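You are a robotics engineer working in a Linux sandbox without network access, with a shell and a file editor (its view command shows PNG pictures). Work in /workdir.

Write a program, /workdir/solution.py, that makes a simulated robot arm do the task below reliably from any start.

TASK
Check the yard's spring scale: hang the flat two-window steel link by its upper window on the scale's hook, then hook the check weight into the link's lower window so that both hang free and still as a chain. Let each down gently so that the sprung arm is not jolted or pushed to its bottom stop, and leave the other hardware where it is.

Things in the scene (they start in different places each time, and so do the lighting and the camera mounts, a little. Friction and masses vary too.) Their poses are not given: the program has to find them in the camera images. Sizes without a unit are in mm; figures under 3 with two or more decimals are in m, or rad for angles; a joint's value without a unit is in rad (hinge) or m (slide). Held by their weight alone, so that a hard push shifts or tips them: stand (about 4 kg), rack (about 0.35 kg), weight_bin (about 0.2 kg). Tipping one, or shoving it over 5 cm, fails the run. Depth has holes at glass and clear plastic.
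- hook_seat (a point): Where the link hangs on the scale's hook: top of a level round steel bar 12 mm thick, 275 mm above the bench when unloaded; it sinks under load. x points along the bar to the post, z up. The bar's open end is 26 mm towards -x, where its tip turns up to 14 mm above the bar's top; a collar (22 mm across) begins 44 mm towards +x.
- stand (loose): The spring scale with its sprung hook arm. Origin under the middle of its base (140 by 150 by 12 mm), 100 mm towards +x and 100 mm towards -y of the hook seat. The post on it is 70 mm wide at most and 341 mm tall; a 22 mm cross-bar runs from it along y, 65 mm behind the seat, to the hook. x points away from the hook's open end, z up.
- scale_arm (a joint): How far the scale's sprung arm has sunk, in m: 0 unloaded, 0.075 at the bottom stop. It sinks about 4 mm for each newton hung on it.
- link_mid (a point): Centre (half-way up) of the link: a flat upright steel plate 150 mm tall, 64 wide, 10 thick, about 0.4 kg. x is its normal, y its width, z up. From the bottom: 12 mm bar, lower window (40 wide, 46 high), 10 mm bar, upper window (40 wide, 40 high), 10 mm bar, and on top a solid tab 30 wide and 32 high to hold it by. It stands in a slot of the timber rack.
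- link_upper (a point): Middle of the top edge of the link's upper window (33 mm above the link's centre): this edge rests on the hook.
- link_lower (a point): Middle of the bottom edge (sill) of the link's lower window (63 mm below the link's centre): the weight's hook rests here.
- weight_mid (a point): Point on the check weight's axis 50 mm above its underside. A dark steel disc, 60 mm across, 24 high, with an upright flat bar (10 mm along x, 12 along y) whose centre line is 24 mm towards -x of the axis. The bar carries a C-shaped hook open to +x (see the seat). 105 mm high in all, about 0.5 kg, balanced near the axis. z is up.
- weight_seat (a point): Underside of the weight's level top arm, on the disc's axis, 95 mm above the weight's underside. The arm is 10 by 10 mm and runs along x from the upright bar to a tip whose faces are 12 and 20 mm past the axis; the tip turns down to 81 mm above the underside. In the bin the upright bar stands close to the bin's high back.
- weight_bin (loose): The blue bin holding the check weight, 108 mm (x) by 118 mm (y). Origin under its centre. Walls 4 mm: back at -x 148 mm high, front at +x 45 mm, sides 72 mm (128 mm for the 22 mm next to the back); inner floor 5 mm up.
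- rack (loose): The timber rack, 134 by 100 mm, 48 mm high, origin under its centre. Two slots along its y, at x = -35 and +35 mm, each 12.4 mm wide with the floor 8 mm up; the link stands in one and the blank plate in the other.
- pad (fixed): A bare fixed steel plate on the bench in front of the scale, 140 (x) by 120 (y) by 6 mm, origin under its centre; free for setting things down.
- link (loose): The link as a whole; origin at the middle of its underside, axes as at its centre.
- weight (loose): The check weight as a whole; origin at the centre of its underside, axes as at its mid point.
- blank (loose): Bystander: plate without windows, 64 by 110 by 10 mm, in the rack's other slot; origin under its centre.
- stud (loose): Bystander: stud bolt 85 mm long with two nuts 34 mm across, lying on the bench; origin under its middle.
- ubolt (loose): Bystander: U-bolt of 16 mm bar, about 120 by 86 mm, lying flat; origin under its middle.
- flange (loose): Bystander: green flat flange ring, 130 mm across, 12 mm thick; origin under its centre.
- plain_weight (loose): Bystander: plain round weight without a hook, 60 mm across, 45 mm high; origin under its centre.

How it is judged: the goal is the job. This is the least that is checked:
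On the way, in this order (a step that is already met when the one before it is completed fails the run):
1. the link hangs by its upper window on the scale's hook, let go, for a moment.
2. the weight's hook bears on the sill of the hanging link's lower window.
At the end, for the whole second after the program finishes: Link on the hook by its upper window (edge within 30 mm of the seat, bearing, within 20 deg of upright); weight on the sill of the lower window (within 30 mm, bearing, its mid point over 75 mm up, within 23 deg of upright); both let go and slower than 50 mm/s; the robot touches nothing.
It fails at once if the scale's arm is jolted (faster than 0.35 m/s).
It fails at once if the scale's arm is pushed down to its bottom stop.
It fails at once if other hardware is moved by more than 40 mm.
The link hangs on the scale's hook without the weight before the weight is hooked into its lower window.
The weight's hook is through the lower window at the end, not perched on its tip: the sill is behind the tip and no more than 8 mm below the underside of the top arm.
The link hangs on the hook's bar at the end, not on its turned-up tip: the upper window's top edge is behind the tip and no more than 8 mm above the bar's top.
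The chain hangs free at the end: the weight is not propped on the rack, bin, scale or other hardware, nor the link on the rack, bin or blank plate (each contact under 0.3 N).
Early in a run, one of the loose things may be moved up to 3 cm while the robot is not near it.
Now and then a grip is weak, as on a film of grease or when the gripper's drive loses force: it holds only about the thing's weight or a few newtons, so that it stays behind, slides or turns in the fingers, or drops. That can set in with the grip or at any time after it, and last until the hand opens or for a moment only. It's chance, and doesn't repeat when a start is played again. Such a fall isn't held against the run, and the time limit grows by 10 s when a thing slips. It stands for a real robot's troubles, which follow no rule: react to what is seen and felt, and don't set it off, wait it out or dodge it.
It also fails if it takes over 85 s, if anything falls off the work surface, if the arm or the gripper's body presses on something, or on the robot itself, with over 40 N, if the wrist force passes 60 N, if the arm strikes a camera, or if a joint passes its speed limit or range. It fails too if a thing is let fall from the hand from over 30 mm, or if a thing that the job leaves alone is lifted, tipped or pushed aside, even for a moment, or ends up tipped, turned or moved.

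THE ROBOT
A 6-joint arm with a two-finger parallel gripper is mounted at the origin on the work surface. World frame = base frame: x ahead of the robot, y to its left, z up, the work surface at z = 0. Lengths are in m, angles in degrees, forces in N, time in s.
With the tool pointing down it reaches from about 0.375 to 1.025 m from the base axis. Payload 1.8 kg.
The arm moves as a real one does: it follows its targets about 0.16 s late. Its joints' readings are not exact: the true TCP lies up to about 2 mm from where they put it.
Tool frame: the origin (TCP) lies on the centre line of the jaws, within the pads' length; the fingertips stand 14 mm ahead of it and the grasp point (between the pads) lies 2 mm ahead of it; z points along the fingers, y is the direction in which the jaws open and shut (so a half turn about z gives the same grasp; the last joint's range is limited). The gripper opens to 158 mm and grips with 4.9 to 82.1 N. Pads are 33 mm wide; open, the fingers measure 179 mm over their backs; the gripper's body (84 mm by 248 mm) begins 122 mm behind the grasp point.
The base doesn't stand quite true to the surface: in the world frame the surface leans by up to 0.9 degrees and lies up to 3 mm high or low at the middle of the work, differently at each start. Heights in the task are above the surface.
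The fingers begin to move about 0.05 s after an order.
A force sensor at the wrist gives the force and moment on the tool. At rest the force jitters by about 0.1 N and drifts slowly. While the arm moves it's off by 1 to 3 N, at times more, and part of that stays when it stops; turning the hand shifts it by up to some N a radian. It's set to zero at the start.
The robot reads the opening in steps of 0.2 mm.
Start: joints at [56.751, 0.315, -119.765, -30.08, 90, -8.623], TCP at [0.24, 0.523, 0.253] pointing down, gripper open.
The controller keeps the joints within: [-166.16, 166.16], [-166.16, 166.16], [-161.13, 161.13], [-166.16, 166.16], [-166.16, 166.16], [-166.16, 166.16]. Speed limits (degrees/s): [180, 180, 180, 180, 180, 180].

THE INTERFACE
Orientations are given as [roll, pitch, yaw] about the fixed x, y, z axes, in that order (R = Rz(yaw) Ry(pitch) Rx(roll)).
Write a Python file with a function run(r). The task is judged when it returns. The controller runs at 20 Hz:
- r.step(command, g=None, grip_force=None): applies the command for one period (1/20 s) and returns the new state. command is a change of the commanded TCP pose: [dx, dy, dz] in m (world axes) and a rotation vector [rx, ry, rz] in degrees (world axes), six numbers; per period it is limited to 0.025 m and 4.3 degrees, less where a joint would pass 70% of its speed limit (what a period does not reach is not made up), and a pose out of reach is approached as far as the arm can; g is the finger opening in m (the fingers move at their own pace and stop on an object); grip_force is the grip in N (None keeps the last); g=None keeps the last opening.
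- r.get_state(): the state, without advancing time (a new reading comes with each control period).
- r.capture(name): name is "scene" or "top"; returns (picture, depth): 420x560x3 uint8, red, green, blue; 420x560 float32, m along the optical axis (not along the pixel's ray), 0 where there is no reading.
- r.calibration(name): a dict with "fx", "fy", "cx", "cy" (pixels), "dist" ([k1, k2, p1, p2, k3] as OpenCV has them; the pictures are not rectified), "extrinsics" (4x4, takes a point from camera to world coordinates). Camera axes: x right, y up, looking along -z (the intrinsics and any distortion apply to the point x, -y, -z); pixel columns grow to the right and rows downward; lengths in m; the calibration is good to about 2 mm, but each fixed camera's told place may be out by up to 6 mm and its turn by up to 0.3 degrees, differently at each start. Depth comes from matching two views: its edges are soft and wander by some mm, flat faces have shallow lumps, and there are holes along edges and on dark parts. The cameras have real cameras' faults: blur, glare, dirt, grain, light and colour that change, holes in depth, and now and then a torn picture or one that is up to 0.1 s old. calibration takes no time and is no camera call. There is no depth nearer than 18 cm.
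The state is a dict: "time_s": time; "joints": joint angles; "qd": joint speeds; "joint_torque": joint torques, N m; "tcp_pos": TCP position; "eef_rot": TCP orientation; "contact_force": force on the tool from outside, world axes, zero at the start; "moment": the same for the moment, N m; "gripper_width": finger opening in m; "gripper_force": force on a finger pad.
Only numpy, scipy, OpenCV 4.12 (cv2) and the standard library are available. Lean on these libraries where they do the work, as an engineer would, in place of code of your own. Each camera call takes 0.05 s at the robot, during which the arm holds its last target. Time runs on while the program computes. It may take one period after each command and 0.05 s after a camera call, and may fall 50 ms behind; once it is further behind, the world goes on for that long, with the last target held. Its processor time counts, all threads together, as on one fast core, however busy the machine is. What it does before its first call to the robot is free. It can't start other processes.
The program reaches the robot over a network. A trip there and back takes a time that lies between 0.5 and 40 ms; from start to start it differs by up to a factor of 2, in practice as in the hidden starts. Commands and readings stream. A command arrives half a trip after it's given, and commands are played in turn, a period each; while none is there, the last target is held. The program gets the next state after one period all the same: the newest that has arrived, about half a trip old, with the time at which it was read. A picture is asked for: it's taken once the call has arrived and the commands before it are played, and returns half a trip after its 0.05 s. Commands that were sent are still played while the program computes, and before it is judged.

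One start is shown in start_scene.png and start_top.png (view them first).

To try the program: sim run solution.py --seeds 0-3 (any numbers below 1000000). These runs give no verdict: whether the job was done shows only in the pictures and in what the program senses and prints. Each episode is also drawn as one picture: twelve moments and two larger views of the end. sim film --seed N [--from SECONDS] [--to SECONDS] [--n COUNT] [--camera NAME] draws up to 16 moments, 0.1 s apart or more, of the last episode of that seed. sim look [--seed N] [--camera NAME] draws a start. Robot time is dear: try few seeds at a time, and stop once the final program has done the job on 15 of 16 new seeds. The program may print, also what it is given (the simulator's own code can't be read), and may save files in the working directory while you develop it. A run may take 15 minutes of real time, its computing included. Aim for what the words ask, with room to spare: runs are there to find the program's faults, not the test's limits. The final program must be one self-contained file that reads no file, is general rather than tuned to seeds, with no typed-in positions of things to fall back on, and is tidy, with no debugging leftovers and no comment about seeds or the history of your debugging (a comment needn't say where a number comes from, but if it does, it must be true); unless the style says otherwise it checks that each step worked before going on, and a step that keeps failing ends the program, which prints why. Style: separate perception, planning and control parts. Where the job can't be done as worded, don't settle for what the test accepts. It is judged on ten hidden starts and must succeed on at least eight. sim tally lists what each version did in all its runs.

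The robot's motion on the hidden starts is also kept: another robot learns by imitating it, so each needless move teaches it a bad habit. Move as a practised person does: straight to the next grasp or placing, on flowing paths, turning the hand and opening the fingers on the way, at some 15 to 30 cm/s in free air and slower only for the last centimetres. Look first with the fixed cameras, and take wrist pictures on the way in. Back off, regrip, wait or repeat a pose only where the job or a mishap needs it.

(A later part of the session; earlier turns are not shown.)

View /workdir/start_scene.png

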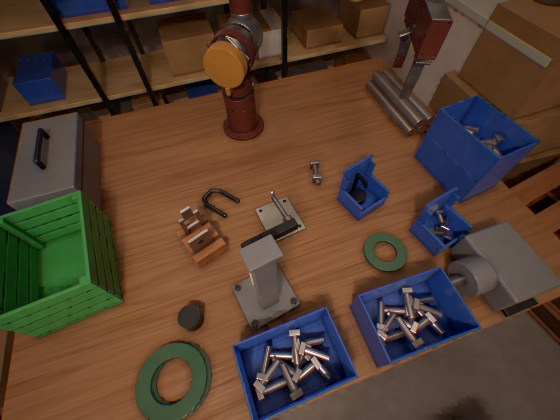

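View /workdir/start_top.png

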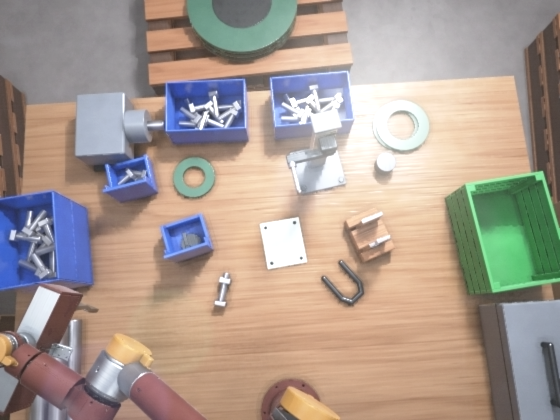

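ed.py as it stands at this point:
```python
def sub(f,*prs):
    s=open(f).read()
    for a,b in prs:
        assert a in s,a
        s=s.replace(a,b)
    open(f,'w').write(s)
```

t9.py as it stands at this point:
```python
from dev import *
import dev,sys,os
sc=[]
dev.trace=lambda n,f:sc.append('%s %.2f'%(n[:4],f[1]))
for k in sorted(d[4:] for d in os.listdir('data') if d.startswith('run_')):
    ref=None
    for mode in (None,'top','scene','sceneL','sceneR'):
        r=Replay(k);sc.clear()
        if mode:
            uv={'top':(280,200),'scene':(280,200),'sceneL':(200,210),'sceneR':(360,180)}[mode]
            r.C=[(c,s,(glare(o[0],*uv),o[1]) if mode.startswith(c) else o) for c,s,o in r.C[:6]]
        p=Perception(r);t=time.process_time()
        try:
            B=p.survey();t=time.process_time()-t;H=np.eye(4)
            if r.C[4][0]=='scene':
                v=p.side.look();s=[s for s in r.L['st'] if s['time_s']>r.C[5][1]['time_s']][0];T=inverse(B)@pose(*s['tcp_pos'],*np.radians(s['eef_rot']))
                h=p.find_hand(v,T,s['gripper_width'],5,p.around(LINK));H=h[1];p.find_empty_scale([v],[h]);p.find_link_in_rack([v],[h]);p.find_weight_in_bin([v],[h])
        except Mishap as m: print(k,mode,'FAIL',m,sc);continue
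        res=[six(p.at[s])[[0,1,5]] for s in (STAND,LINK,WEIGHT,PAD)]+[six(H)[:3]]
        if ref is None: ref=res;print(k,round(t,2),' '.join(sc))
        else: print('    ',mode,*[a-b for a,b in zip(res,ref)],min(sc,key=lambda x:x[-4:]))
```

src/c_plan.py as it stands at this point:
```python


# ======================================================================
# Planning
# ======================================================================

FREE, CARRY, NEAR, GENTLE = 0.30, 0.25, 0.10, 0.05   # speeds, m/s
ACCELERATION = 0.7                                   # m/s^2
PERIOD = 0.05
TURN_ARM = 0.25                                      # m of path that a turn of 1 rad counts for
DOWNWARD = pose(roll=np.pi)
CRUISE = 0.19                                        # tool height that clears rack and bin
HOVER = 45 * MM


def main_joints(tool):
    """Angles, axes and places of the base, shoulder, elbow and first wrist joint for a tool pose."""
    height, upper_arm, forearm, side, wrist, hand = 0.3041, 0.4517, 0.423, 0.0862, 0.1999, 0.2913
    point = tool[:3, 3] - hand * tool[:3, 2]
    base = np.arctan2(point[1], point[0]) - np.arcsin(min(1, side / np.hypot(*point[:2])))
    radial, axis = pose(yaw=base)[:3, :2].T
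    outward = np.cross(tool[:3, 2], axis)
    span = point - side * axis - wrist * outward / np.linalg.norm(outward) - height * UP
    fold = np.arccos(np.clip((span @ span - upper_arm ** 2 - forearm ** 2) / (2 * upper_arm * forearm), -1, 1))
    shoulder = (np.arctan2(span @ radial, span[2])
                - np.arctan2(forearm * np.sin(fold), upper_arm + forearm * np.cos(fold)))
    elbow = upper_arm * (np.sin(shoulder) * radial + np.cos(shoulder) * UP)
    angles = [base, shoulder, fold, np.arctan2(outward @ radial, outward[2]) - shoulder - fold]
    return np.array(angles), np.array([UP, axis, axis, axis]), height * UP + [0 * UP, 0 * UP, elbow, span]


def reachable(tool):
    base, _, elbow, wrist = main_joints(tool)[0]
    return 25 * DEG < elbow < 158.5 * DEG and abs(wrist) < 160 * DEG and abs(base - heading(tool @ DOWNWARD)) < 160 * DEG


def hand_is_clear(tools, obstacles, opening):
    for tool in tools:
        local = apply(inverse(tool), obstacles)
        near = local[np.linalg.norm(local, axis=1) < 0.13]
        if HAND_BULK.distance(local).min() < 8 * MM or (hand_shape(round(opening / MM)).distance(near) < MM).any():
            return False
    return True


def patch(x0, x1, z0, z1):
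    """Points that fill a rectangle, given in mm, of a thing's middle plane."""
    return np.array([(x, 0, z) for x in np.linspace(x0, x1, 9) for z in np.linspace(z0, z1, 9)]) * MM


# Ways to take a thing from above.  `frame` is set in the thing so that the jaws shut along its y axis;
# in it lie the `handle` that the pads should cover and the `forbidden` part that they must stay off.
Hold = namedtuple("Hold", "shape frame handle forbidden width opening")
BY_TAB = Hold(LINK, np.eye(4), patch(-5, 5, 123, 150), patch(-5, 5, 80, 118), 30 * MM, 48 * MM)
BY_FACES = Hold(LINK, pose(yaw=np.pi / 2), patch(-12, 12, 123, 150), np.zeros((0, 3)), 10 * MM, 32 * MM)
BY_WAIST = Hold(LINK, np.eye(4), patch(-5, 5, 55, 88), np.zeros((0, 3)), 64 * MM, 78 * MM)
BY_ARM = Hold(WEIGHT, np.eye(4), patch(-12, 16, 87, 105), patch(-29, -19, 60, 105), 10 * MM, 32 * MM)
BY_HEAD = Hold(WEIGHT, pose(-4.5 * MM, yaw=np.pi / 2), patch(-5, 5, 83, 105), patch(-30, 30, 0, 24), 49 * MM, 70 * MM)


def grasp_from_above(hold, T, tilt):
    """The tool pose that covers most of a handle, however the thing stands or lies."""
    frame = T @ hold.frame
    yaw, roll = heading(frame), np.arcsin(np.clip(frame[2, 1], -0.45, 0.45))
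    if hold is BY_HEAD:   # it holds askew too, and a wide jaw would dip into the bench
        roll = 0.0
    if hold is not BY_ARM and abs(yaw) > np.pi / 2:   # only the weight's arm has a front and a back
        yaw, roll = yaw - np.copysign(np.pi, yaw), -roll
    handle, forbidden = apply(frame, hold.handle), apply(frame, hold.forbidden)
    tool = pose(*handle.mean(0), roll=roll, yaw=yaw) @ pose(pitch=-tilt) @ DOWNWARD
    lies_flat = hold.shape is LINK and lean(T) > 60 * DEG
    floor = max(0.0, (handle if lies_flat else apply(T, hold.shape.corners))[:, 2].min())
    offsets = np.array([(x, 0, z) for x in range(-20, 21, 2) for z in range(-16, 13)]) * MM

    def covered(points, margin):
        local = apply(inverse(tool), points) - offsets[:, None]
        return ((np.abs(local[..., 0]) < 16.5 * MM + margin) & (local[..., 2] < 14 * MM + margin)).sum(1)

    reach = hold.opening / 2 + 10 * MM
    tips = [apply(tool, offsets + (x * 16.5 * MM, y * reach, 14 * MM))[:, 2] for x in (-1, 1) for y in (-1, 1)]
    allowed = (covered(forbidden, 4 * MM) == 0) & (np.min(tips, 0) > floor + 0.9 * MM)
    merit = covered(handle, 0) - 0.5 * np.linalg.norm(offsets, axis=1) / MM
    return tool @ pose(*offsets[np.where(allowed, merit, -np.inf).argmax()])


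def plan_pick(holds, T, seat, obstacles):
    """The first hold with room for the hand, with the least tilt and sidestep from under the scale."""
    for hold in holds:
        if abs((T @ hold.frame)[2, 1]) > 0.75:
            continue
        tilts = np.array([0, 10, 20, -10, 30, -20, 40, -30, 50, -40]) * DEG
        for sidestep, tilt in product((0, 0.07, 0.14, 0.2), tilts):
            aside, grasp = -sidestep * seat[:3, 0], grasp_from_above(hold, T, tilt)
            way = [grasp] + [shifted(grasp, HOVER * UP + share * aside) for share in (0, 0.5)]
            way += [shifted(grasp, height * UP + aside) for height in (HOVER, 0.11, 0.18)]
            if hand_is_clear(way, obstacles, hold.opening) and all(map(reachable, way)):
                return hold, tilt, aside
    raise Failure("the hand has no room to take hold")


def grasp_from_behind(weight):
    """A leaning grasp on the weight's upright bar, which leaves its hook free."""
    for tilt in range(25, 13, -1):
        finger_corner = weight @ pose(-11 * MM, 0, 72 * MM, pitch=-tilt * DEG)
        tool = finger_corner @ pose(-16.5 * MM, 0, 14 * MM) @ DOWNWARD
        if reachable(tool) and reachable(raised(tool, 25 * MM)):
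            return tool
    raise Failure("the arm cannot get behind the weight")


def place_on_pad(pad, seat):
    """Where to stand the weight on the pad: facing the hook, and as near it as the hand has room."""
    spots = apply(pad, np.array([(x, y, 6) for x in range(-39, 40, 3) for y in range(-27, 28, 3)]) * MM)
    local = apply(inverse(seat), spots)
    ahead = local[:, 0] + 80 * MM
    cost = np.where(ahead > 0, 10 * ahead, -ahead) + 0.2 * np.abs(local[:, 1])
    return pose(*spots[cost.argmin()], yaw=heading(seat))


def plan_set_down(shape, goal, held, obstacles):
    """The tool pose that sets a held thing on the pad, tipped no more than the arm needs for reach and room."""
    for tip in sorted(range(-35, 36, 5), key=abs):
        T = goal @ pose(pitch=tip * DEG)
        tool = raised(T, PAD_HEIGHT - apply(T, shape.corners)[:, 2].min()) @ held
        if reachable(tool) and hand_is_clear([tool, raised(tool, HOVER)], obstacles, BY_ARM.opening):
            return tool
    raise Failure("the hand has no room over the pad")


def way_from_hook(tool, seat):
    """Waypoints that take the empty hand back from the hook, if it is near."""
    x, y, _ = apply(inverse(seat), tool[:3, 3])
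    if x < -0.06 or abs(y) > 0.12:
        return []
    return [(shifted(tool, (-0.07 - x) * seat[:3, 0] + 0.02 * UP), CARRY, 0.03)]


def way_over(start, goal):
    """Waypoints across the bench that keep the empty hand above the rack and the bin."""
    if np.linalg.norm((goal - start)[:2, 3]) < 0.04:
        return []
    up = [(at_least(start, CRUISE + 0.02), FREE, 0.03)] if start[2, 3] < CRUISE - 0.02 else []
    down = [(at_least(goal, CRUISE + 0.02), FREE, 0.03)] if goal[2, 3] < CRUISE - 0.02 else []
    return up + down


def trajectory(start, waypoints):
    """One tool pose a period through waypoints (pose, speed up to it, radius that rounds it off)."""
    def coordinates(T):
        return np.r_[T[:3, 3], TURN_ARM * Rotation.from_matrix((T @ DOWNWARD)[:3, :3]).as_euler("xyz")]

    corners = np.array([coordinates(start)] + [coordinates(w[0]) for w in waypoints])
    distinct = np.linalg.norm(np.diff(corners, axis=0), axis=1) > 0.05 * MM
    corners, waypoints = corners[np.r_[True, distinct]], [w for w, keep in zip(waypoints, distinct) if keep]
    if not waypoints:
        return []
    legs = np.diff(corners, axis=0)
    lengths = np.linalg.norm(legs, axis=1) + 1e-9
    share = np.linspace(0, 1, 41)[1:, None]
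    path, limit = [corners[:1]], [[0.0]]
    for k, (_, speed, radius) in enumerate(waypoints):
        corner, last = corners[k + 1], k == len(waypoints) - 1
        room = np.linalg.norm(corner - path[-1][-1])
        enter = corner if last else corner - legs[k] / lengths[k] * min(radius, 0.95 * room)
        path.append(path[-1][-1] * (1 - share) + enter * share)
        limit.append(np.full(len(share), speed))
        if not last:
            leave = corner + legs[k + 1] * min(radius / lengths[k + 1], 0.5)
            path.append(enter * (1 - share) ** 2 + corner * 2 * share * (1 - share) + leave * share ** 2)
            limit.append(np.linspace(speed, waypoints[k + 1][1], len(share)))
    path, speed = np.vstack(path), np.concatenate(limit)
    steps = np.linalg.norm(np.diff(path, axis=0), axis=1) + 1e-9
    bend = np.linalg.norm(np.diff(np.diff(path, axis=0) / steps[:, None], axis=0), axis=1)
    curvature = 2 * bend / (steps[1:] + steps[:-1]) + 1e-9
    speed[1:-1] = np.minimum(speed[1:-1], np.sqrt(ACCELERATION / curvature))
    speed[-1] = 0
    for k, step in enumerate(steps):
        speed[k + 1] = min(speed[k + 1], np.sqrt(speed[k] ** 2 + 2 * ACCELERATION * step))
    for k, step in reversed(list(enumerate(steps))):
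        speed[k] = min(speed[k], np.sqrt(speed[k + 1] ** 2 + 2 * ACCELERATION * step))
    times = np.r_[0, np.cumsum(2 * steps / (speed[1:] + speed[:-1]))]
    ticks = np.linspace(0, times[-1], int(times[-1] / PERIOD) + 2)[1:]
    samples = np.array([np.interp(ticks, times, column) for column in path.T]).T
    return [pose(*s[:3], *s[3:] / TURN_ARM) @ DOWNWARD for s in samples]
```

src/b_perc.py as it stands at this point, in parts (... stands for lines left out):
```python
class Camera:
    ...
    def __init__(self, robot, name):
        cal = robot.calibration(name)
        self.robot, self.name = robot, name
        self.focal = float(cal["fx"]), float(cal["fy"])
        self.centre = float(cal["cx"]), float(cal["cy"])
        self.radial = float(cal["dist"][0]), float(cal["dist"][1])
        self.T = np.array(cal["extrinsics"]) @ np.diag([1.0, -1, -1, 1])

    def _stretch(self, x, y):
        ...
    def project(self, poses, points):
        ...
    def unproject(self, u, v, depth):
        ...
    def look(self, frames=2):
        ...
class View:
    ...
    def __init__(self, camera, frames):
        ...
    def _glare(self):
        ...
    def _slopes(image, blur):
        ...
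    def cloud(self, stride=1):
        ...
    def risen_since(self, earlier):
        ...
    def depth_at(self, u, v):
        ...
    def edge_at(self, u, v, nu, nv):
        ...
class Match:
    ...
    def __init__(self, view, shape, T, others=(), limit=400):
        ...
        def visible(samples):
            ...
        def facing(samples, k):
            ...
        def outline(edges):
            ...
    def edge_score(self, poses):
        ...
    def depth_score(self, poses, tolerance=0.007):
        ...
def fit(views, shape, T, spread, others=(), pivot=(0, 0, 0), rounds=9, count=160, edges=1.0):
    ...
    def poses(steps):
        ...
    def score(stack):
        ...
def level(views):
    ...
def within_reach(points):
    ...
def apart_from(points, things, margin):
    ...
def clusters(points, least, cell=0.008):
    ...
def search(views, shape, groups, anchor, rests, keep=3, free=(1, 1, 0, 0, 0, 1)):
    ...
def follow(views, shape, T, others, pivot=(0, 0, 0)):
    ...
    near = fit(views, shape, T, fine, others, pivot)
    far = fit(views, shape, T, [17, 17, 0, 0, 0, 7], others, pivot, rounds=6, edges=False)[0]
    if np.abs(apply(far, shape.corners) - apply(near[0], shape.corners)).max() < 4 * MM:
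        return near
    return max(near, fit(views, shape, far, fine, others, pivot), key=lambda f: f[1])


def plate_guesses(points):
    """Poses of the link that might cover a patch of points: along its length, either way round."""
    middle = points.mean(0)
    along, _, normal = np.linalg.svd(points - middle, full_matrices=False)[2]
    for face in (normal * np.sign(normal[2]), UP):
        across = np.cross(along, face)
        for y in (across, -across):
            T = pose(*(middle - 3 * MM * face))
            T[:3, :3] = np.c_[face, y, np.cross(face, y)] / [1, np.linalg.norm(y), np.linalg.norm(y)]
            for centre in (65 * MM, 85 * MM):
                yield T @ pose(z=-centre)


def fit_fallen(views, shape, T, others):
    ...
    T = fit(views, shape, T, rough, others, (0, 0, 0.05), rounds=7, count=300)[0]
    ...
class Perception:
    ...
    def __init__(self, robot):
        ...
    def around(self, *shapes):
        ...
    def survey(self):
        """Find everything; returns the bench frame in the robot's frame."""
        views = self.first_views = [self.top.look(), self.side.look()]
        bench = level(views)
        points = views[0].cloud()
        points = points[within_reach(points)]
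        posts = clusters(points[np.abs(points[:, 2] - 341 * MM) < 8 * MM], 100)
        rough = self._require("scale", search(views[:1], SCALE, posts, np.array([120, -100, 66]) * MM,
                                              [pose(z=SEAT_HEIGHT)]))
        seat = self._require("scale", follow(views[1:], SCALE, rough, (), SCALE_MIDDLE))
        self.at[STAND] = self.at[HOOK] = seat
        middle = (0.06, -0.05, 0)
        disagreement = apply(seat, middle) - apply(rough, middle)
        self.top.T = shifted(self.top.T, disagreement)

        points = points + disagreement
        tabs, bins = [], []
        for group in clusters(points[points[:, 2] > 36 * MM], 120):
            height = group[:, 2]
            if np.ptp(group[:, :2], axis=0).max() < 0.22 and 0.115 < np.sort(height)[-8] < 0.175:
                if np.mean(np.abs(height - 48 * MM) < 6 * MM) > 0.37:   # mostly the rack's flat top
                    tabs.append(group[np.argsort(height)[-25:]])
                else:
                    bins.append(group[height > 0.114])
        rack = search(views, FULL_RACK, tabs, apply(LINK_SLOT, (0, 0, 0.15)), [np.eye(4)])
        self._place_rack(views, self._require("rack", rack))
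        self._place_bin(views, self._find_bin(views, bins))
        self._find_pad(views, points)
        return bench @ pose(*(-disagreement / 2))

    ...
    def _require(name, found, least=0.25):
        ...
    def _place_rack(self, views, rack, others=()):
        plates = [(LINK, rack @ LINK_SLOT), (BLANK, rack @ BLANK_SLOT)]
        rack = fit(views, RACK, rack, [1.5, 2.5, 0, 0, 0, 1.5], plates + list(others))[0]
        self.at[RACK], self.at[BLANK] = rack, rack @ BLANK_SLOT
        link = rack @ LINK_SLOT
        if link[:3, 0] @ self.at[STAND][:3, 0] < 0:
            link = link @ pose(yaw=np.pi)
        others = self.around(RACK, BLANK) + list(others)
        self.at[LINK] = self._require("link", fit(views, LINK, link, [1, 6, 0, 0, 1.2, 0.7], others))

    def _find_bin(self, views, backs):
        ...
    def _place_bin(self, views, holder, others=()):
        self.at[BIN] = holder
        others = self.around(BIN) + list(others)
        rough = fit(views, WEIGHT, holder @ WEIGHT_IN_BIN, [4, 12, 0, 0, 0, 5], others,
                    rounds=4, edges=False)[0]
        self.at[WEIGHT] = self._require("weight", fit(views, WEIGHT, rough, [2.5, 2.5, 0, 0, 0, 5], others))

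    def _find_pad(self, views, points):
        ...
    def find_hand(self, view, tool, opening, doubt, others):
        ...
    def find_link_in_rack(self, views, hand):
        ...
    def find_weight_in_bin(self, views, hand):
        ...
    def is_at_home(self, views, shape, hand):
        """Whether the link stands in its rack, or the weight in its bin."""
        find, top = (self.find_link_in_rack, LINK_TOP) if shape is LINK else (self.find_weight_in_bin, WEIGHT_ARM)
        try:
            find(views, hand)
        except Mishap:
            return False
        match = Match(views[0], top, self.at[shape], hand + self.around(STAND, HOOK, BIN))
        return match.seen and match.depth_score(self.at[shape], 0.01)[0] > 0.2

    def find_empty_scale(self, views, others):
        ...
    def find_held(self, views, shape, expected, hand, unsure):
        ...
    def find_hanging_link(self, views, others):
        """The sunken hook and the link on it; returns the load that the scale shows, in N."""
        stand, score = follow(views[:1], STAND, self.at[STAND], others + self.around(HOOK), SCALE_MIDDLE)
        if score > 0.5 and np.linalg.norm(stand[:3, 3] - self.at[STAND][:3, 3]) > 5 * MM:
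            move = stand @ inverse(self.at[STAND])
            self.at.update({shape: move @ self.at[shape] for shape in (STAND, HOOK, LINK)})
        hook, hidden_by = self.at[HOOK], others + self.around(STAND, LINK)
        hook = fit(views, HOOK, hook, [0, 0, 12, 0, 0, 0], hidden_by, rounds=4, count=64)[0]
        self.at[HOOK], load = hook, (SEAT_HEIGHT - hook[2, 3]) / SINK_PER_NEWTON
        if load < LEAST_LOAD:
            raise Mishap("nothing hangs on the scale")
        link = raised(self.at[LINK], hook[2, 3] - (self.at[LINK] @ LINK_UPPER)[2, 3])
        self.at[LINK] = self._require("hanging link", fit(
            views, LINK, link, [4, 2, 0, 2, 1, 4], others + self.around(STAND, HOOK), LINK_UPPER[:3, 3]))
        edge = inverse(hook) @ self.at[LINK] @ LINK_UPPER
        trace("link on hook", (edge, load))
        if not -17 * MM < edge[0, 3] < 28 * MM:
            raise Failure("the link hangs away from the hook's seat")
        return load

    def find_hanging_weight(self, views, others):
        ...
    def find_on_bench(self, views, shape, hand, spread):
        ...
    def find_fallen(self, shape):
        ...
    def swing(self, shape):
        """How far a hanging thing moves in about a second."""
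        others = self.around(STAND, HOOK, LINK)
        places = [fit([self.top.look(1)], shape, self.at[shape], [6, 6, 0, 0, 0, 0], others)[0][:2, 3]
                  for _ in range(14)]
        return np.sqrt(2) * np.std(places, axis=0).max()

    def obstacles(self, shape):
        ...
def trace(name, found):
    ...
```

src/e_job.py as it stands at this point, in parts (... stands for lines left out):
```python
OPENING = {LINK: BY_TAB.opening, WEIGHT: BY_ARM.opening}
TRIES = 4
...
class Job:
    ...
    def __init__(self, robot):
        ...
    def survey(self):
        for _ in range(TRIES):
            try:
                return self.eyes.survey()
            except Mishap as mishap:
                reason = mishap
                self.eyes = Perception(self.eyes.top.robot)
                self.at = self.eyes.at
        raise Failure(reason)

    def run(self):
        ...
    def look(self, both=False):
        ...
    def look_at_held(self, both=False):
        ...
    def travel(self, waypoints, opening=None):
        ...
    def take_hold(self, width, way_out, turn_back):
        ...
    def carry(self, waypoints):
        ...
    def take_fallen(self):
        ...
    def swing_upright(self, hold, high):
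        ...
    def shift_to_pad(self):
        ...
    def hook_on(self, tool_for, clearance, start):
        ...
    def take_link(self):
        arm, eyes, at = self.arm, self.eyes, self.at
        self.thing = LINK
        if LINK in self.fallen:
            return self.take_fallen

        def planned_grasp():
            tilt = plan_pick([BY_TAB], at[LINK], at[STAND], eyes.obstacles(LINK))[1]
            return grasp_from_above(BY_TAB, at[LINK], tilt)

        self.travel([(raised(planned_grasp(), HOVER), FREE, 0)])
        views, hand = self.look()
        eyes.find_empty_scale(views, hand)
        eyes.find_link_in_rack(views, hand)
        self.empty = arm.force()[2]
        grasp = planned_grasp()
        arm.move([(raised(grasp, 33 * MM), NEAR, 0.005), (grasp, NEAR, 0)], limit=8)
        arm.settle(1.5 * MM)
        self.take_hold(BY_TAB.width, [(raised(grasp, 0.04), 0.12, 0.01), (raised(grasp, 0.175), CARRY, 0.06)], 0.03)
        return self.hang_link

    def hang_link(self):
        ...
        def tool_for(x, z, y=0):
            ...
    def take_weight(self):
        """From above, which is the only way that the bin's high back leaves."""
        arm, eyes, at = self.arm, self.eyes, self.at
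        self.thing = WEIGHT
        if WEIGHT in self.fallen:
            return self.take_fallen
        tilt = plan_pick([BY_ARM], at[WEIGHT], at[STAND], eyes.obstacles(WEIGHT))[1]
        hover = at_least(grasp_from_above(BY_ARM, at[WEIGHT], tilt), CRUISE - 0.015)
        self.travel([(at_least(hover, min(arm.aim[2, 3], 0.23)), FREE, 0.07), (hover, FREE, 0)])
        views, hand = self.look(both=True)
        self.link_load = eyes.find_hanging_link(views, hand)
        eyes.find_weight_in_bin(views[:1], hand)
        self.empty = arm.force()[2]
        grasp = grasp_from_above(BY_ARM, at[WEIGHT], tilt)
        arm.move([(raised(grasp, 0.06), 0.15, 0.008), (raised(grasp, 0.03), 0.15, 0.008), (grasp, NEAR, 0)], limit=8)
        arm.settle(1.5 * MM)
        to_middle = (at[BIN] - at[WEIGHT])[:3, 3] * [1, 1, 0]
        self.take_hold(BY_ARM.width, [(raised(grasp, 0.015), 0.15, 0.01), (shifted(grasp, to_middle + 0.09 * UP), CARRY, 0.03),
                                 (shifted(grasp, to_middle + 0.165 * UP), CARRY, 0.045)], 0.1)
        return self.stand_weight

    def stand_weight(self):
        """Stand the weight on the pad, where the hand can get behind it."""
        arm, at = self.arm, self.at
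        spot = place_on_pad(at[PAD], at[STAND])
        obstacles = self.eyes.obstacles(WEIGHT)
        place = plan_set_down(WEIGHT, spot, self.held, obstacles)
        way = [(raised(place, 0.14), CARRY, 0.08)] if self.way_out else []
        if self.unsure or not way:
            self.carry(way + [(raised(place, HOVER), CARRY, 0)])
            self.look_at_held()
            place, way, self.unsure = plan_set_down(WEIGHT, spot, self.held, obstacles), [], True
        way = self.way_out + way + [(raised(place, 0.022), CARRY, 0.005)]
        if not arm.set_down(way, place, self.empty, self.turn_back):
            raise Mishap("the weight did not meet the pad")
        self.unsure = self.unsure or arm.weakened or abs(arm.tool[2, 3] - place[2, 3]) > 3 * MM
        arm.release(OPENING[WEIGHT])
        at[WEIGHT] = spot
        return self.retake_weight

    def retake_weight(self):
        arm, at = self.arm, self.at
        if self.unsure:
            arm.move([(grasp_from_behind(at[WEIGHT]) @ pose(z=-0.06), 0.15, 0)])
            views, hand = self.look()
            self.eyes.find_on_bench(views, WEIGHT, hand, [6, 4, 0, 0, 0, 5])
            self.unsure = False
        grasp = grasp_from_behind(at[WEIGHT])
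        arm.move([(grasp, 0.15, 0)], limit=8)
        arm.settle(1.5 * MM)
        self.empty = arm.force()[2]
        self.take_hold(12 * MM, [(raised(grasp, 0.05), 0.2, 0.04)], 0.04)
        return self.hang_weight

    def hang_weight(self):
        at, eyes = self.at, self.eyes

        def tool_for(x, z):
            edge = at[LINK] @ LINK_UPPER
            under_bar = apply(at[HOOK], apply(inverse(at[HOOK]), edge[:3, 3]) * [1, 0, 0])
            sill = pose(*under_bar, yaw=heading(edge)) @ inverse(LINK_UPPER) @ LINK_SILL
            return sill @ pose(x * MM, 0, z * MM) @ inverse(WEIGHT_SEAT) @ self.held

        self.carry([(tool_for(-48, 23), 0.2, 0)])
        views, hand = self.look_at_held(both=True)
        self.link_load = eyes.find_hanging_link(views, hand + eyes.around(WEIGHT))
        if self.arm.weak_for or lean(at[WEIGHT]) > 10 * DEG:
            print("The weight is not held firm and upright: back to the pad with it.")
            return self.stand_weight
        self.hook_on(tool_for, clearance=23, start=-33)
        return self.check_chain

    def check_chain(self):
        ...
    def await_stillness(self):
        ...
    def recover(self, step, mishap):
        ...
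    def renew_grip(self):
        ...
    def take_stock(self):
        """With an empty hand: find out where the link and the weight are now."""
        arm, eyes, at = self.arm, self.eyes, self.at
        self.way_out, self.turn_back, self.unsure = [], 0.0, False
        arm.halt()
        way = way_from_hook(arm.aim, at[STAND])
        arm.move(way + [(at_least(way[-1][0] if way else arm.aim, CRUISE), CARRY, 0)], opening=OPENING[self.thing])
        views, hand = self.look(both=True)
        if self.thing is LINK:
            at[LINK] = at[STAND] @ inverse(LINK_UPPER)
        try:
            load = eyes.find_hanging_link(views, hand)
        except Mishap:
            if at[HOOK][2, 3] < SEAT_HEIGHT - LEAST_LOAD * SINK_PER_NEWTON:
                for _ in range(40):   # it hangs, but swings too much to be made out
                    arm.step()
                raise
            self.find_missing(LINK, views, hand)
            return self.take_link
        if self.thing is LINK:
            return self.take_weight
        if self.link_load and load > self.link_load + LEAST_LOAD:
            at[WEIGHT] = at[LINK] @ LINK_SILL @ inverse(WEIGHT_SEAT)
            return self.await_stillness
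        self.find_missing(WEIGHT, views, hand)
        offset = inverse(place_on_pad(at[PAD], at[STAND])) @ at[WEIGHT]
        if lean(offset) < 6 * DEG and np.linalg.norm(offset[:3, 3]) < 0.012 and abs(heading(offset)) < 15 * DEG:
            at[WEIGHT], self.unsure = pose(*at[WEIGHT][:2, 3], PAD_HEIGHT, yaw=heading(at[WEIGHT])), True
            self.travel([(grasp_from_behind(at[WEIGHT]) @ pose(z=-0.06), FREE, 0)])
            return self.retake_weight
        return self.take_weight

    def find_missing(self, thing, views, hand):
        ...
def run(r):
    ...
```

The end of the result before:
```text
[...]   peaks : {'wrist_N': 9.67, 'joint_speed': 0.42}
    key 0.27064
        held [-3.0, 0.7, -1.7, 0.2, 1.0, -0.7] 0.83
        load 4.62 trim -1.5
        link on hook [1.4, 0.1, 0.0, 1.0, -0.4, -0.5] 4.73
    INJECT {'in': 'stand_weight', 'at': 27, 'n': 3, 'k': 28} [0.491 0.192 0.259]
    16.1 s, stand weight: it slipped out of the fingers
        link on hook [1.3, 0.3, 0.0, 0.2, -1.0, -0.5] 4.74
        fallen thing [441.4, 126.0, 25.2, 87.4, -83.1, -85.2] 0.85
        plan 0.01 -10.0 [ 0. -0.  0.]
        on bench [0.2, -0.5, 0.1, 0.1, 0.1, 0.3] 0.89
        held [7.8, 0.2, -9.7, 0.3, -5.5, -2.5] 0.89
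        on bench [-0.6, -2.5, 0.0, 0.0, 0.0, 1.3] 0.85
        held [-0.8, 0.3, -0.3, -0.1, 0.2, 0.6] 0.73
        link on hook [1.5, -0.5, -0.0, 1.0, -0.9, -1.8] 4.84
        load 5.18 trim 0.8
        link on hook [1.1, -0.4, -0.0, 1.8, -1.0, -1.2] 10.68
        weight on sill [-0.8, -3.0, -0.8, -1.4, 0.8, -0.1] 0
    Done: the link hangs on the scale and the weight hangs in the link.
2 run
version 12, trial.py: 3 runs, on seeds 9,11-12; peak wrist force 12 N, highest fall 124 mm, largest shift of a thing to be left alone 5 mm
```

```bash
cd /workdir; python3 - <<'E'
from ed import sub
s=open('src/c_plan.py').read()
s=s[:s.index("    ticks = np.linspace")]+'''
    def sampled(stretch):
        ticks = np.linspace(0, times[-1], int(stretch * times[-1] / PERIOD) + 2)[1:]
        samples = np.array([np.interp(ticks, times, column) for column in path.T]).T
        return [pose(*s[:3], *s[3:] / TURN_ARM) @ DOWNWARD for s in samples]

    tools = sampled(1)
    joints = np.array([np.r_[main_joints(T)[0], heading(T @ DOWNWARD)] for T in [start] + tools[1::2]])
    joints[:, 4] -= joints[:, 0]
    haste = np.abs(np.diff(joints, axis=0)).max(initial=0) / (2 * PERIOD * JOINT_SPEED)
    return sampled(min(haste, 3)) if haste > 1 else tools
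'''
s=s.replace("PERIOD = 0.05","JOINT_SPEED = 110 * DEG                              # rad/s\nPERIOD = 0.05")
s=s.replace("    side = T[:3, 1]\n","")
open('src/c_plan.py','w').write(s)
sub('src/b_perc.py',("< 28 * MM:\n            raise Failure","< 36 * MM:\n            raise Failure"),
('''        self.at[LINK] = self._require("link", fit(views, LINK, link, [1, 6, 0, 0, 1.2, 0.7], others))''','''        link = fit(views, LINK, link, [0, 10, 0, 0, 1, 0], others, rounds=3, edges=False)[0]
        self.at[LINK] = self._require("link", fit(views, LINK, link, [1, 3.5, 0, 0, 1.2, 0.7], others))'''),
("[4, 12, 0, 0, 0, 5], others,\n                    rounds=4","[8, 12, 0, 0, 0, 5], others,\n                    rounds=5"),
('''        match = Match(views[0], top, self.at[shape], hand + self.around(STAND, HOOK, BIN))
        return match.seen and match.depth_score(self.at[shape], 0.01)[0] > 0.2
''','''        return is_solid(views[0], top, self.at[shape], hand + self.around(STAND, HOOK, BIN))

    def weight_stands_at(self, views, spot, hand):
        others = hand + self.around(STAND, HOOK, LINK)
        self.at[WEIGHT], score = fit(views, WEIGHT, spot, [5, 4, 0, 0, 0, 5], others)
        return score > 0.55 and is_solid(views[0], WEIGHT_ARM, self.at[WEIGHT], others)
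'''),
("def plate_guesses",'''def is_solid(view, shape, T, others):
    """Whether the depth picture shows something where the shape should be."""
    match = Match(view, shape, T, others)
    return match.seen and match.depth_score(T, 0.01)[0] > 0.2


def plate_guesses'''),
('''        self.T = np.array(cal["extrinsics"]) @''','''        self.T = self.told = np.array(cal["extrinsics"]) @'''),
("        views = self.first_views =","        self.top.T, self.side.T = self.top.told, self.side.told\n        views = self.first_views ="),
('"""How far a hanging thing moves in about a second."""','"""Amplitude with which a hanging thing swings, watched for about a second."""'))
sub('src/e_job.py',('''                self.eyes = Perception(self.eyes.top.robot)
                self.at = self.eyes.at
''',''),
('''        self.find_missing(WEIGHT, views, hand)
        offset = inverse(place_on_pad(at[PAD], at[STAND])) @ at[WEIGHT]
''','''        spot = place_on_pad(at[PAD], at[STAND])
        if not eyes.weight_stands_at(views[:1], spot, hand):
            self.find_missing(WEIGHT, views, hand)
        offset = inverse(spot) @ at[WEIGHT]
'''),("lean(at[WEIGHT]) > 10 * DEG:","lean(at[WEIGHT]) > 8 * DEG or not reachable(tool_for(-33, 23)):"),
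('''        self.take_hold(BY_ARM.width, [(raised(grasp, 0.015), 0.15, 0.01), (shifted(grasp, to_middle + 0.09 * UP), CARRY, 0.03),
                                 (shifted(grasp, to_middle + 0.165 * UP), CARRY, 0.045)], 0.1)''','''        way_out = [(raised(grasp, 0.015), 0.15, 0.01), (shifted(grasp, to_middle + 0.09 * UP), CARRY, 0.03),
                   (shifted(grasp, to_middle + 0.165 * UP), CARRY, 0.045)]
        self.take_hold(BY_ARM.width, way_out, turn_back=0.1)'''),
('''        self.take_hold(BY_TAB.width, [(raised(grasp, 0.04), 0.12, 0.01), (raised(grasp, 0.175), CARRY, 0.06)], 0.03)''','''        way_out = [(raised(grasp, 0.04), 0.12, 0.01), (raised(grasp, 0.175), CARRY, 0.06)]
        self.take_hold(BY_TAB.width, way_out, turn_back=0.03)'''),("0.2, 0.04)], 0.04)","0.2, 0.04)], turn_back=0.04)"))
E
cat > build.py <<'E'
import glob,re
s=''.join(open(f).read() for f in sorted(glob.glob('src/*.py')))
s=re.sub(r'\n\ndef trace\(.*\n.*\n.*\n','',s)
s=''.join(l for l in s.splitlines(True) if not l.strip().startswith('trace(') and '# DEV' not in l)
open('solution.py','w').write(s)
E
python3 build.py; rm inject.json; export OMP_NUM_THREADS=1; python3 t9.py | grep -v "^   " | cut -c1-170; python3 mc.py 1; grep -n -E "trace|DEV|seed" solution.py; awk 'length>120{print FNR}' solution.py; wc -l solution.py; sed -n '/^# Planning/,$p' solution.py | head -330
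```

```text
0.25245 0.35 scal 0.87 scal 0.76 rack 0.68 link 0.72 weig 0.75 weig 0.68 pad 0.96 hand 0.74 scal 0.77 rack 0.61 link 0.65 bin 0.79 weig 0.69
0.27027 0.35 scal 0.84 scal 0.96 rack 0.78 link 0.76 weig 0.80 weig 0.78 pad 0.96 hand 0.88 scal 0.94 rack 0.82 link 0.84 bin 0.91 weig 0.87
0.27064 0.34 scal 0.86 scal 0.86 rack 0.73 link 0.72 weig 0.76 weig 0.67 pad 0.98 hand 0.94 scal 0.86 rack 0.77 link 0.82 bin 0.83 weig 0.63
0.27722 0.34 scal 0.80 scal 0.89 rack 0.70 link 0.71 weig 0.69 weig 0.71 pad 0.94 hand 0.84 scal 0.88 rack 0.78 link 0.80 bin 0.89 weig 0.85
0.28049 0.35 scal 0.79 scal 0.89 rack 0.78 link 0.81 weig 0.78 weig 0.77 pad 1.02 hand 0.85 scal 0.88 rack 0.87 link 0.89 bin 0.78 weig 0.67
0.28108 0.33 scal 0.65 scal 0.92 rack 0.69 link 0.73 weig 0.67 weig 0.59 pad 0.71 hand 0.93 scal 0.90 rack 0.82 link 0.91 bin 0.87 weig 0.67
0.28184 0.37 scal 0.85 scal 0.91 rack 0.76 link 0.72 weig 0.81 weig 0.73 pad 0.96 hand 0.88 scal 0.92 rack 0.79 link 0.78 bin 0.90 weig 0.90
0.28412 0.37 scal 0.73 scal 0.94 rack 0.74 link 0.71 weig 0.75 weig 0.66 pad 0.99 hand 0.81 scal 0.90 rack 0.80 link 0.81 bin 0.96 weig 0.95
0.28703 0.36 scal 0.79 scal 0.85 rack 0.72 link 0.68 weig 0.71 weig 0.71 pad 0.96 hand 0.86 scal 0.85 rack 0.68 link 0.69 bin 0.86 weig 0.69
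0.28726 0.38 scal 0.81 scal 0.88 rack 0.72 link 0.74 weig 0.75 weig 0.71 pad 0.97 hand 0.85 scal 0.85 rack 0.70 link 0.74 bin 0.90 weig 0.77
0.29386 0.36 scal 0.79 scal 0.82 rack 0.66 link 0.72 weig 0.72 weig 0.61 pad 0.94 hand 0.88 scal 0.78 rack 0.68 link 0.72 bin 0.85 weig 0.73
0.30439 0.37 scal 0.81 scal 0.87 rack 0.66 link 0.61 weig 0.76 weig 0.75 pad 0.97 hand 0.91 scal 0.88 rack 0.71 link 0.70 bin 0.91 weig 0.85
0.30544 0.37 scal 0.76 scal 0.87 rack 0.73 link 0.68 weig 0.71 weig 0.79 pad 0.89 hand 0.87 scal 0.89 rack 0.86 link 0.87 bin 0.81 weig 0.84
0.31292 0.34 scal 0.78 scal 0.87 rack 0.71 link 0.72 weig 0.72 weig 0.76 pad 1.01 hand 0.94 scal 0.90 rack 0.77 link 0.83 bin 0.92 weig 0.84
Counter({(0.03, 0, np.False_): 300, (0.01, 0, np.False_): 150})
speed -108.0
elbow -158.4
('hang_link', 'fing', 'hook') 9.0
('hang_link', 'held', 'rack') 1.2
('take_weight', 'fing', 'link') 4.8
('take_weight', 'fing', 'bin') 9.2
('stand_weight', 'fing', 'bin') 14.8
('stand_weight', 'held', 'bin') 5.8
('hang_weight', 'fing', 'link') 4.6
('hang_weight', 'palm', 'hook') 7.1
('hang_weight', 'fing', 'hook') 10.6
('check_chain', 'fing', 'link') 15.5
('check_chain', 'palm', 'hook') 8.1
728
1440 solution.py
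# Planning
# ======================================================================

FREE, CARRY, NEAR, GENTLE = 0.30, 0.25, 0.10, 0.05   # speeds, m/s
ACCELERATION = 0.7                                   # m/s^2
JOINT_SPEED = 110 * DEG                              # rad/s
PERIOD = 0.05
TURN_ARM = 0.25                                      # m of path that a turn of 1 rad counts for
DOWNWARD = pose(roll=np.pi)
CRUISE = 0.19                                        # tool height that clears rack and bin
HOVER = 45 * MM


def main_joints(tool):
    """Angles, axes and places of the base, shoulder, elbow and first wrist joint for a tool pose."""
    height, upper_arm, forearm, side, wrist, hand = 0.3041, 0.4517, 0.423, 0.0862, 0.1999, 0.2913
    point = tool[:3, 3] - hand * tool[:3, 2]
    base = np.arctan2(point[1], point[0]) - np.arcsin(min(1, side / np.hypot(*point[:2])))
    radial, axis = pose(yaw=base)[:3, :2].T
    outward = np.cross(tool[:3, 2], axis)
    span = point - side * axis - wrist * outward / np.linalg.norm(outward) - height * UP
    fold = np.arccos(np.clip((span @ span - upper_arm ** 2 - forearm ** 2) / (2 * upper_arm * forearm), -1, 1))
    shoulder = (np.arctan2(span @ radial, span[2])
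                - np.arctan2(forearm * np.sin(fold), upper_arm + forearm * np.cos(fold)))
    elbow = upper_arm * (np.sin(shoulder) * radial + np.cos(shoulder) * UP)
    angles = [base, shoulder, fold, np.arctan2(outward @ radial, outward[2]) - shoulder - fold]
    return np.array(angles), np.array([UP, axis, axis, axis]), height * UP + [0 * UP, 0 * UP, elbow, span]


def reachable(tool):
    base, _, elbow, wrist = main_joints(tool)[0]
    return 25 * DEG < elbow < 158.5 * DEG and abs(wrist) < 160 * DEG and abs(base - heading(tool @ DOWNWARD)) < 160 * DEG


def hand_is_clear(tools, obstacles, opening):
    for tool in tools:
        local = apply(inverse(tool), obstacles)
        near = local[np.linalg.norm(local, axis=1) < 0.13]
        if HAND_BULK.distance(local).min() < 8 * MM or (hand_shape(round(opening / MM)).distance(near) < MM).any():
            return False
    return True


def patch(x0, x1, z0, z1):
    """Points that fill a rectangle, given in mm, of a thing's middle plane."""
    return np.array([(x, 0, z) for x in np.linspace(x0, x1, 9) for z in np.linspace(z0, z1, 9)]) * MM


# Ways to take a thing from above.  `frame` is set in the thing so that the jaws shut along its y axis;
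# in it lie the `handle` that the pads should cover and the `forbidden` part that they must stay off.
Hold = namedtuple("Hold", "shape frame handle forbidden width opening")
BY_TAB = Hold(LINK, np.eye(4), patch(-5, 5, 123, 150), patch(-5, 5, 80, 118), 30 * MM, 48 * MM)
BY_FACES = Hold(LINK, pose(yaw=np.pi / 2), patch(-12, 12, 123, 150), np.zeros((0, 3)), 10 * MM, 32 * MM)
BY_WAIST = Hold(LINK, np.eye(4), patch(-5, 5, 55, 88), np.zeros((0, 3)), 64 * MM, 78 * MM)
BY_ARM = Hold(WEIGHT, np.eye(4), patch(-12, 16, 87, 105), patch(-29, -19, 60, 105), 10 * MM, 32 * MM)
BY_HEAD = Hold(WEIGHT, pose(-4.5 * MM, yaw=np.pi / 2), patch(-5, 5, 83, 105), patch(-30, 30, 0, 24), 49 * MM, 70 * MM)


def grasp_from_above(hold, T, tilt):
    """The tool pose that covers most of a handle, however the thing stands or lies."""
    frame = T @ hold.frame
    yaw, roll = heading(frame), np.arcsin(np.clip(frame[2, 1], -0.45, 0.45))
    if hold is BY_HEAD:   # it holds askew too, and a wide jaw would dip into the bench
        roll = 0.0
    if hold is not BY_ARM and abs(yaw) > np.pi / 2:   # only the weight's arm has a front and a back
        yaw, roll = yaw - np.copysign(np.pi, yaw), -roll
    handle, forbidden = apply(frame, hold.handle), apply(frame, hold.forbidden)
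    tool = pose(*handle.mean(0), roll=roll, yaw=yaw) @ pose(pitch=-tilt) @ DOWNWARD
    lies_flat = hold.shape is LINK and lean(T) > 60 * DEG
    floor = max(0.0, (handle if lies_flat else apply(T, hold.shape.corners))[:, 2].min())
    offsets = np.array([(x, 0, z) for x in range(-20, 21, 2) for z in range(-16, 13)]) * MM

    def covered(points, margin):
        local = apply(inverse(tool), points) - offsets[:, None]
        return ((np.abs(local[..., 0]) < 16.5 * MM + margin) & (local[..., 2] < 14 * MM + margin)).sum(1)

    reach = hold.opening / 2 + 10 * MM
    tips = [apply(tool, offsets + (x * 16.5 * MM, y * reach, 14 * MM))[:, 2] for x in (-1, 1) for y in (-1, 1)]
    allowed = (covered(forbidden, 4 * MM) == 0) & (np.min(tips, 0) > floor + 0.9 * MM)
    merit = covered(handle, 0) - 0.5 * np.linalg.norm(offsets, axis=1) / MM
    return tool @ pose(*offsets[np.where(allowed, merit, -np.inf).argmax()])


def plan_pick(holds, T, seat, obstacles):
    """The first hold with room for the hand, with the least tilt and sidestep from under the scale."""
    for hold in holds:
        if abs((T @ hold.frame)[2, 1]) > 0.75:
            continue
        tilts = np.array([0, 10, 20, -10, 30, -20, 40, -30, 50, -40]) * DEG
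        for sidestep, tilt in product((0, 0.07, 0.14, 0.2), tilts):
            aside, grasp = -sidestep * seat[:3, 0], grasp_from_above(hold, T, tilt)
            way = [grasp] + [shifted(grasp, HOVER * UP + share * aside) for share in (0, 0.5)]
            way += [shifted(grasp, height * UP + aside) for height in (HOVER, 0.11, 0.18)]
            if hand_is_clear(way, obstacles, hold.opening) and all(map(reachable, way)):
                return hold, tilt, aside
    raise Failure("the hand has no room to take hold")


def grasp_from_behind(weight):
    """A leaning grasp on the weight's upright bar, which leaves its hook free."""
    for tilt in range(25, 13, -1):
        finger_corner = weight @ pose(-11 * MM, 0, 72 * MM, pitch=-tilt * DEG)
        tool = finger_corner @ pose(-16.5 * MM, 0, 14 * MM) @ DOWNWARD
        if reachable(tool) and reachable(raised(tool, 25 * MM)):
            return tool
    raise Failure("the arm cannot get behind the weight")


def place_on_pad(pad, seat):
    """Where to stand the weight on the pad: facing the hook, and as near it as the hand has room."""
    spots = apply(pad, np.array([(x, y, 6) for x in range(-39, 40, 3) for y in range(-27, 28, 3)]) * MM)
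    local = apply(inverse(seat), spots)
    ahead = local[:, 0] + 80 * MM
    cost = np.where(ahead > 0, 10 * ahead, -ahead) + 0.2 * np.abs(local[:, 1])
    return pose(*spots[cost.argmin()], yaw=heading(seat))


def plan_set_down(shape, goal, held, obstacles):
    """The tool pose that sets a held thing on the pad, tipped no more than the arm needs for reach and room."""
    for tip in sorted(range(-35, 36, 5), key=abs):
        T = goal @ pose(pitch=tip * DEG)
        tool = raised(T, PAD_HEIGHT - apply(T, shape.corners)[:, 2].min()) @ held
        if reachable(tool) and hand_is_clear([tool, raised(tool, HOVER)], obstacles, BY_ARM.opening):
            return tool
    raise Failure("the hand has no room over the pad")


def way_from_hook(tool, seat):
    """Waypoints that take the empty hand back from the hook, if it is near."""
    x, y, _ = apply(inverse(seat), tool[:3, 3])
    if x < -0.06 or abs(y) > 0.12:
        return []
    return [(shifted(tool, (-0.07 - x) * seat[:3, 0] + 0.02 * UP), CARRY, 0.03)]


def way_over(start, goal):
    """Waypoints across the bench that keep the empty hand above the rack and the bin."""
    if np.linalg.norm((goal - start)[:2, 3]) < 0.04:
        return []
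    up = [(at_least(start, CRUISE + 0.02), FREE, 0.03)] if start[2, 3] < CRUISE - 0.02 else []
    down = [(at_least(goal, CRUISE + 0.02), FREE, 0.03)] if goal[2, 3] < CRUISE - 0.02 else []
    return up + down


def trajectory(start, waypoints):
    """One tool pose a period through waypoints (pose, speed up to it, radius that rounds it off)."""
    def coordinates(T):
        return np.r_[T[:3, 3], TURN_ARM * Rotation.from_matrix((T @ DOWNWARD)[:3, :3]).as_euler("xyz")]

    corners = np.array([coordinates(start)] + [coordinates(w[0]) for w in waypoints])
    distinct = np.linalg.norm(np.diff(corners, axis=0), axis=1) > 0.05 * MM
    corners, waypoints = corners[np.r_[True, distinct]], [w for w, keep in zip(waypoints, distinct) if keep]
    if not waypoints:
        return []
    legs = np.diff(corners, axis=0)
    lengths = np.linalg.norm(legs, axis=1) + 1e-9
    share = np.linspace(0, 1, 41)[1:, None]
    path, limit = [corners[:1]], [[0.0]]
    for k, (_, speed, radius) in enumerate(waypoints):
        corner, last = corners[k + 1], k == len(waypoints) - 1
        room = np.linalg.norm(corner - path[-1][-1])
        enter = corner if last else corner - legs[k] / lengths[k] * min(radius, 0.95 * room)
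        path.append(path[-1][-1] * (1 - share) + enter * share)
        limit.append(np.full(len(share), speed))
        if not last:
            leave = corner + legs[k + 1] * min(radius / lengths[k + 1], 0.5)
            path.append(enter * (1 - share) ** 2 + corner * 2 * share * (1 - share) + leave * share ** 2)
            limit.append(np.linspace(speed, waypoints[k + 1][1], len(share)))
    path, speed = np.vstack(path), np.concatenate(limit)
    steps = np.linalg.norm(np.diff(path, axis=0), axis=1) + 1e-9
    bend = np.linalg.norm(np.diff(np.diff(path, axis=0) / steps[:, None], axis=0), axis=1)
    curvature = 2 * bend / (steps[1:] + steps[:-1]) + 1e-9
    speed[1:-1] = np.minimum(speed[1:-1], np.sqrt(ACCELERATION / curvature))
    speed[-1] = 0
    for k, step in enumerate(steps):
        speed[k + 1] = min(speed[k + 1], np.sqrt(speed[k] ** 2 + 2 * ACCELERATION * step))
    for k, step in reversed(list(enumerate(steps))):
        speed[k] = min(speed[k], np.sqrt(speed[k + 1] ** 2 + 2 * ACCELERATION * step))
    times = np.r_[0, np.cumsum(2 * steps / (speed[1:] + speed[:-1]))]

    def sampled(stretch):
        ticks = np.linspace(0, times[-1], int(stretch * times[-1] / PERIOD) + 2)[1:]
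        samples = np.array([np.interp(ticks, times, column) for column in path.T]).T
        return [pose(*s[:3], *s[3:] / TURN_ARM) @ DOWNWARD for s in samples]

    tools = sampled(1)
    joints = np.array([np.r_[main_joints(T)[0], heading(T @ DOWNWARD)] for T in [start] + tools[1::2]])
    joints[:, 4] -= joints[:, 0]
    haste = np.abs(np.diff(joints, axis=0)).max(initial=0) / (2 * PERIOD * JOINT_SPEED)
    return sampled(min(haste, 3)) if haste > 1 else tools


# ======================================================================
# Control
# ======================================================================

FIRM, TIGHT, LIGHT = 60.0, 82.0, 8.0   # grip forces, N
START_TARGET = pose(0.23956, 0.52263, 0.25248, np.pi, 0, 65.374 * DEG)   # from the start joints


class FrictionLead:
    """A joint that reverses hangs back until its drive has overcome friction, which bends
    straight paths by some millimetres.  This leads each joint's target by that much."""

    LEAD = np.array([0.11, 0.13, 0.22, 0.16]) * DEG
    FADE = 0.55  # s in which the drives take the friction up by themselves

    def __init__(self, target):
        self.angles = main_joints(target)[0]
        self.direction, self.taken_up = np.zeros(4), np.zeros(4)

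    def __call__(self, target):
        angles, axes, places = main_joints(target)
        self.direction = np.clip(self.direction + np.clip((angles - self.angles) / (0.04 * DEG), -1, 1), -1, 1)
        self.taken_up += (self.direction - self.taken_up) * PERIOD / self.FADE
        self.angles = angles
        turns = axes * (self.LEAD * (self.direction - self.taken_up))[:, None]
        led = shifted(target, np.cross(turns, target[:3, 3] - places).sum(0))
        led[:3, :3] = Rotation.from_rotvec(turns.sum(0)).as_matrix() @ led[:3, :3]
        return led


class Arm:
    """Moves the tool in the bench frame, and watches the wrist force and the grip."""

    def __init__(self, robot, bench):
        self.robot, self.bench = robot, bench
        self.state = robot.get_state()
        self.target = self.sent = START_TARGET
        self.lead = FrictionLead(START_TARGET)
        self.forces = [self.state["contact_force"]]
        self.opening, self.squeeze = None, FIRM
        self.held_width = None   # finger opening on the thing held, if any
        self.weak_for = 0        # periods for which the pads have lacked force
        self.weakened = False    # the present grip has lost force at some time

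    def _measured(self):
        return pose(*self.state["tcp_pos"], *np.radians(self.state["eef_rot"]))

    @property
    def tool(self):
        return inverse(self.bench) @ self._measured()

    @property
    def aim(self):
        return inverse(self.bench) @ self.target

    @property
    def width(self):
        return self.state["gripper_width"]

    def force(self, periods=2):
        return np.mean(self.forces[-periods:], 0)

    def register(self, offset):
        """Shift the bench frame, given how far from its reported place the hand is seen."""
        self.bench = self.bench @ pose(*-offset)

    def step(self, aim=None):
        target = self.target if aim is None else self.bench @ aim
        sent = self.lead(target)
        change = np.r_[sent[:3, 3] - self.sent[:3, 3], turn_between(self.sent, sent) / DEG]
        self.state = self.robot.step(change, self.opening, self.squeeze)
        self.target, self.sent = target, sent
        self.forces.append(self.state["contact_force"])
        if self.held_width and self.width < self.held_width - 5 * MM:
            self.held_width = None
            raise Mishap("it slipped out of the fingers")
        if self.held_width and self.squeeze >= FIRM and self.state["gripper_force"] < 0.85 * FIRM:
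            self.weak_for, self.weakened, self.squeeze = self.weak_for + 1, True, TIGHT
        else:
            self.weak_for = 0

    def move(self, waypoints, limit=14.0, touch=None, heed_grip_below=0.0, opening=None):
        """Follow the waypoints, setting the fingers to `opening` on the way.

        Stops and returns True if the upward force passes `touch` near the end.  Raises Mishap if the
        force changes by more than `limit`, and WeakGrip if the grip fails below the given height.
        """
        before = self.force()
        aims = trajectory(self.aim, waypoints)
        last_stretch = np.inf
        if touch is not None:
            aims += aims[-1:] * 3
            away = [k for k, aim in enumerate(aims) if np.linalg.norm((aim - aims[-1])[:3, 3]) > 0.036]
            last_stretch = max(away, default=0)
        for k, aim in enumerate(aims):
            if opening and k >= len(aims) // 3:
                self.opening = opening
            self.step(aim)
            if k >= last_stretch and self.force(1)[2] > touch:
                self.halt()
                return True
            force = self.force()
            if np.linalg.norm(force - before) > limit and force @ force > before @ before:
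                self.halt()
                raise Mishap("the hand met something")
            if self.tool[2, 3] > heed_grip_below:
                heed_grip_below = 0.0
            elif self.weak_for >= 3:
                self.brake(aims[max(k - 1, 0)])
                raise WeakGrip("the grip is weak")
        self.opening = opening or self.opening
        return False

    def brake(self, previous):
        """Run out smoothly, given the aim of one period ago."""
        stride = (self.aim - previous)[:3, 3]
        for share in (0.6, 0.3, 0.0):
            self.step(shifted(self.aim, share * stride))

    def halt(self):
        """Take the target back to where the tool is."""
        here = self.tool
        while np.linalg.norm(gap := here[:3, 3] - self.aim[:3, 3]) > 0.1 * MM:
            self.step(shifted(self.aim, gap * min(1, 0.015 / np.linalg.norm(gap))))

    def settle(self, within):
        """Wait for the arm to catch up; a target that it misses in free air is given up."""
        for _ in range(20):
            self.step()
            error = np.linalg.norm(self.target[:3, 3] - self.state["tcp_pos"])
            if error < within:
                return
        if np.linalg.norm(self.force()[:2]) < 3 and self.force()[2] < 2:
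            self.target = self.sent = self._measured()

    def grip(self, width):
        """Close the fingers on something of the given width."""
        self.opening, self.squeeze, self.weakened, still = 0.0, FIRM, False, 0
```

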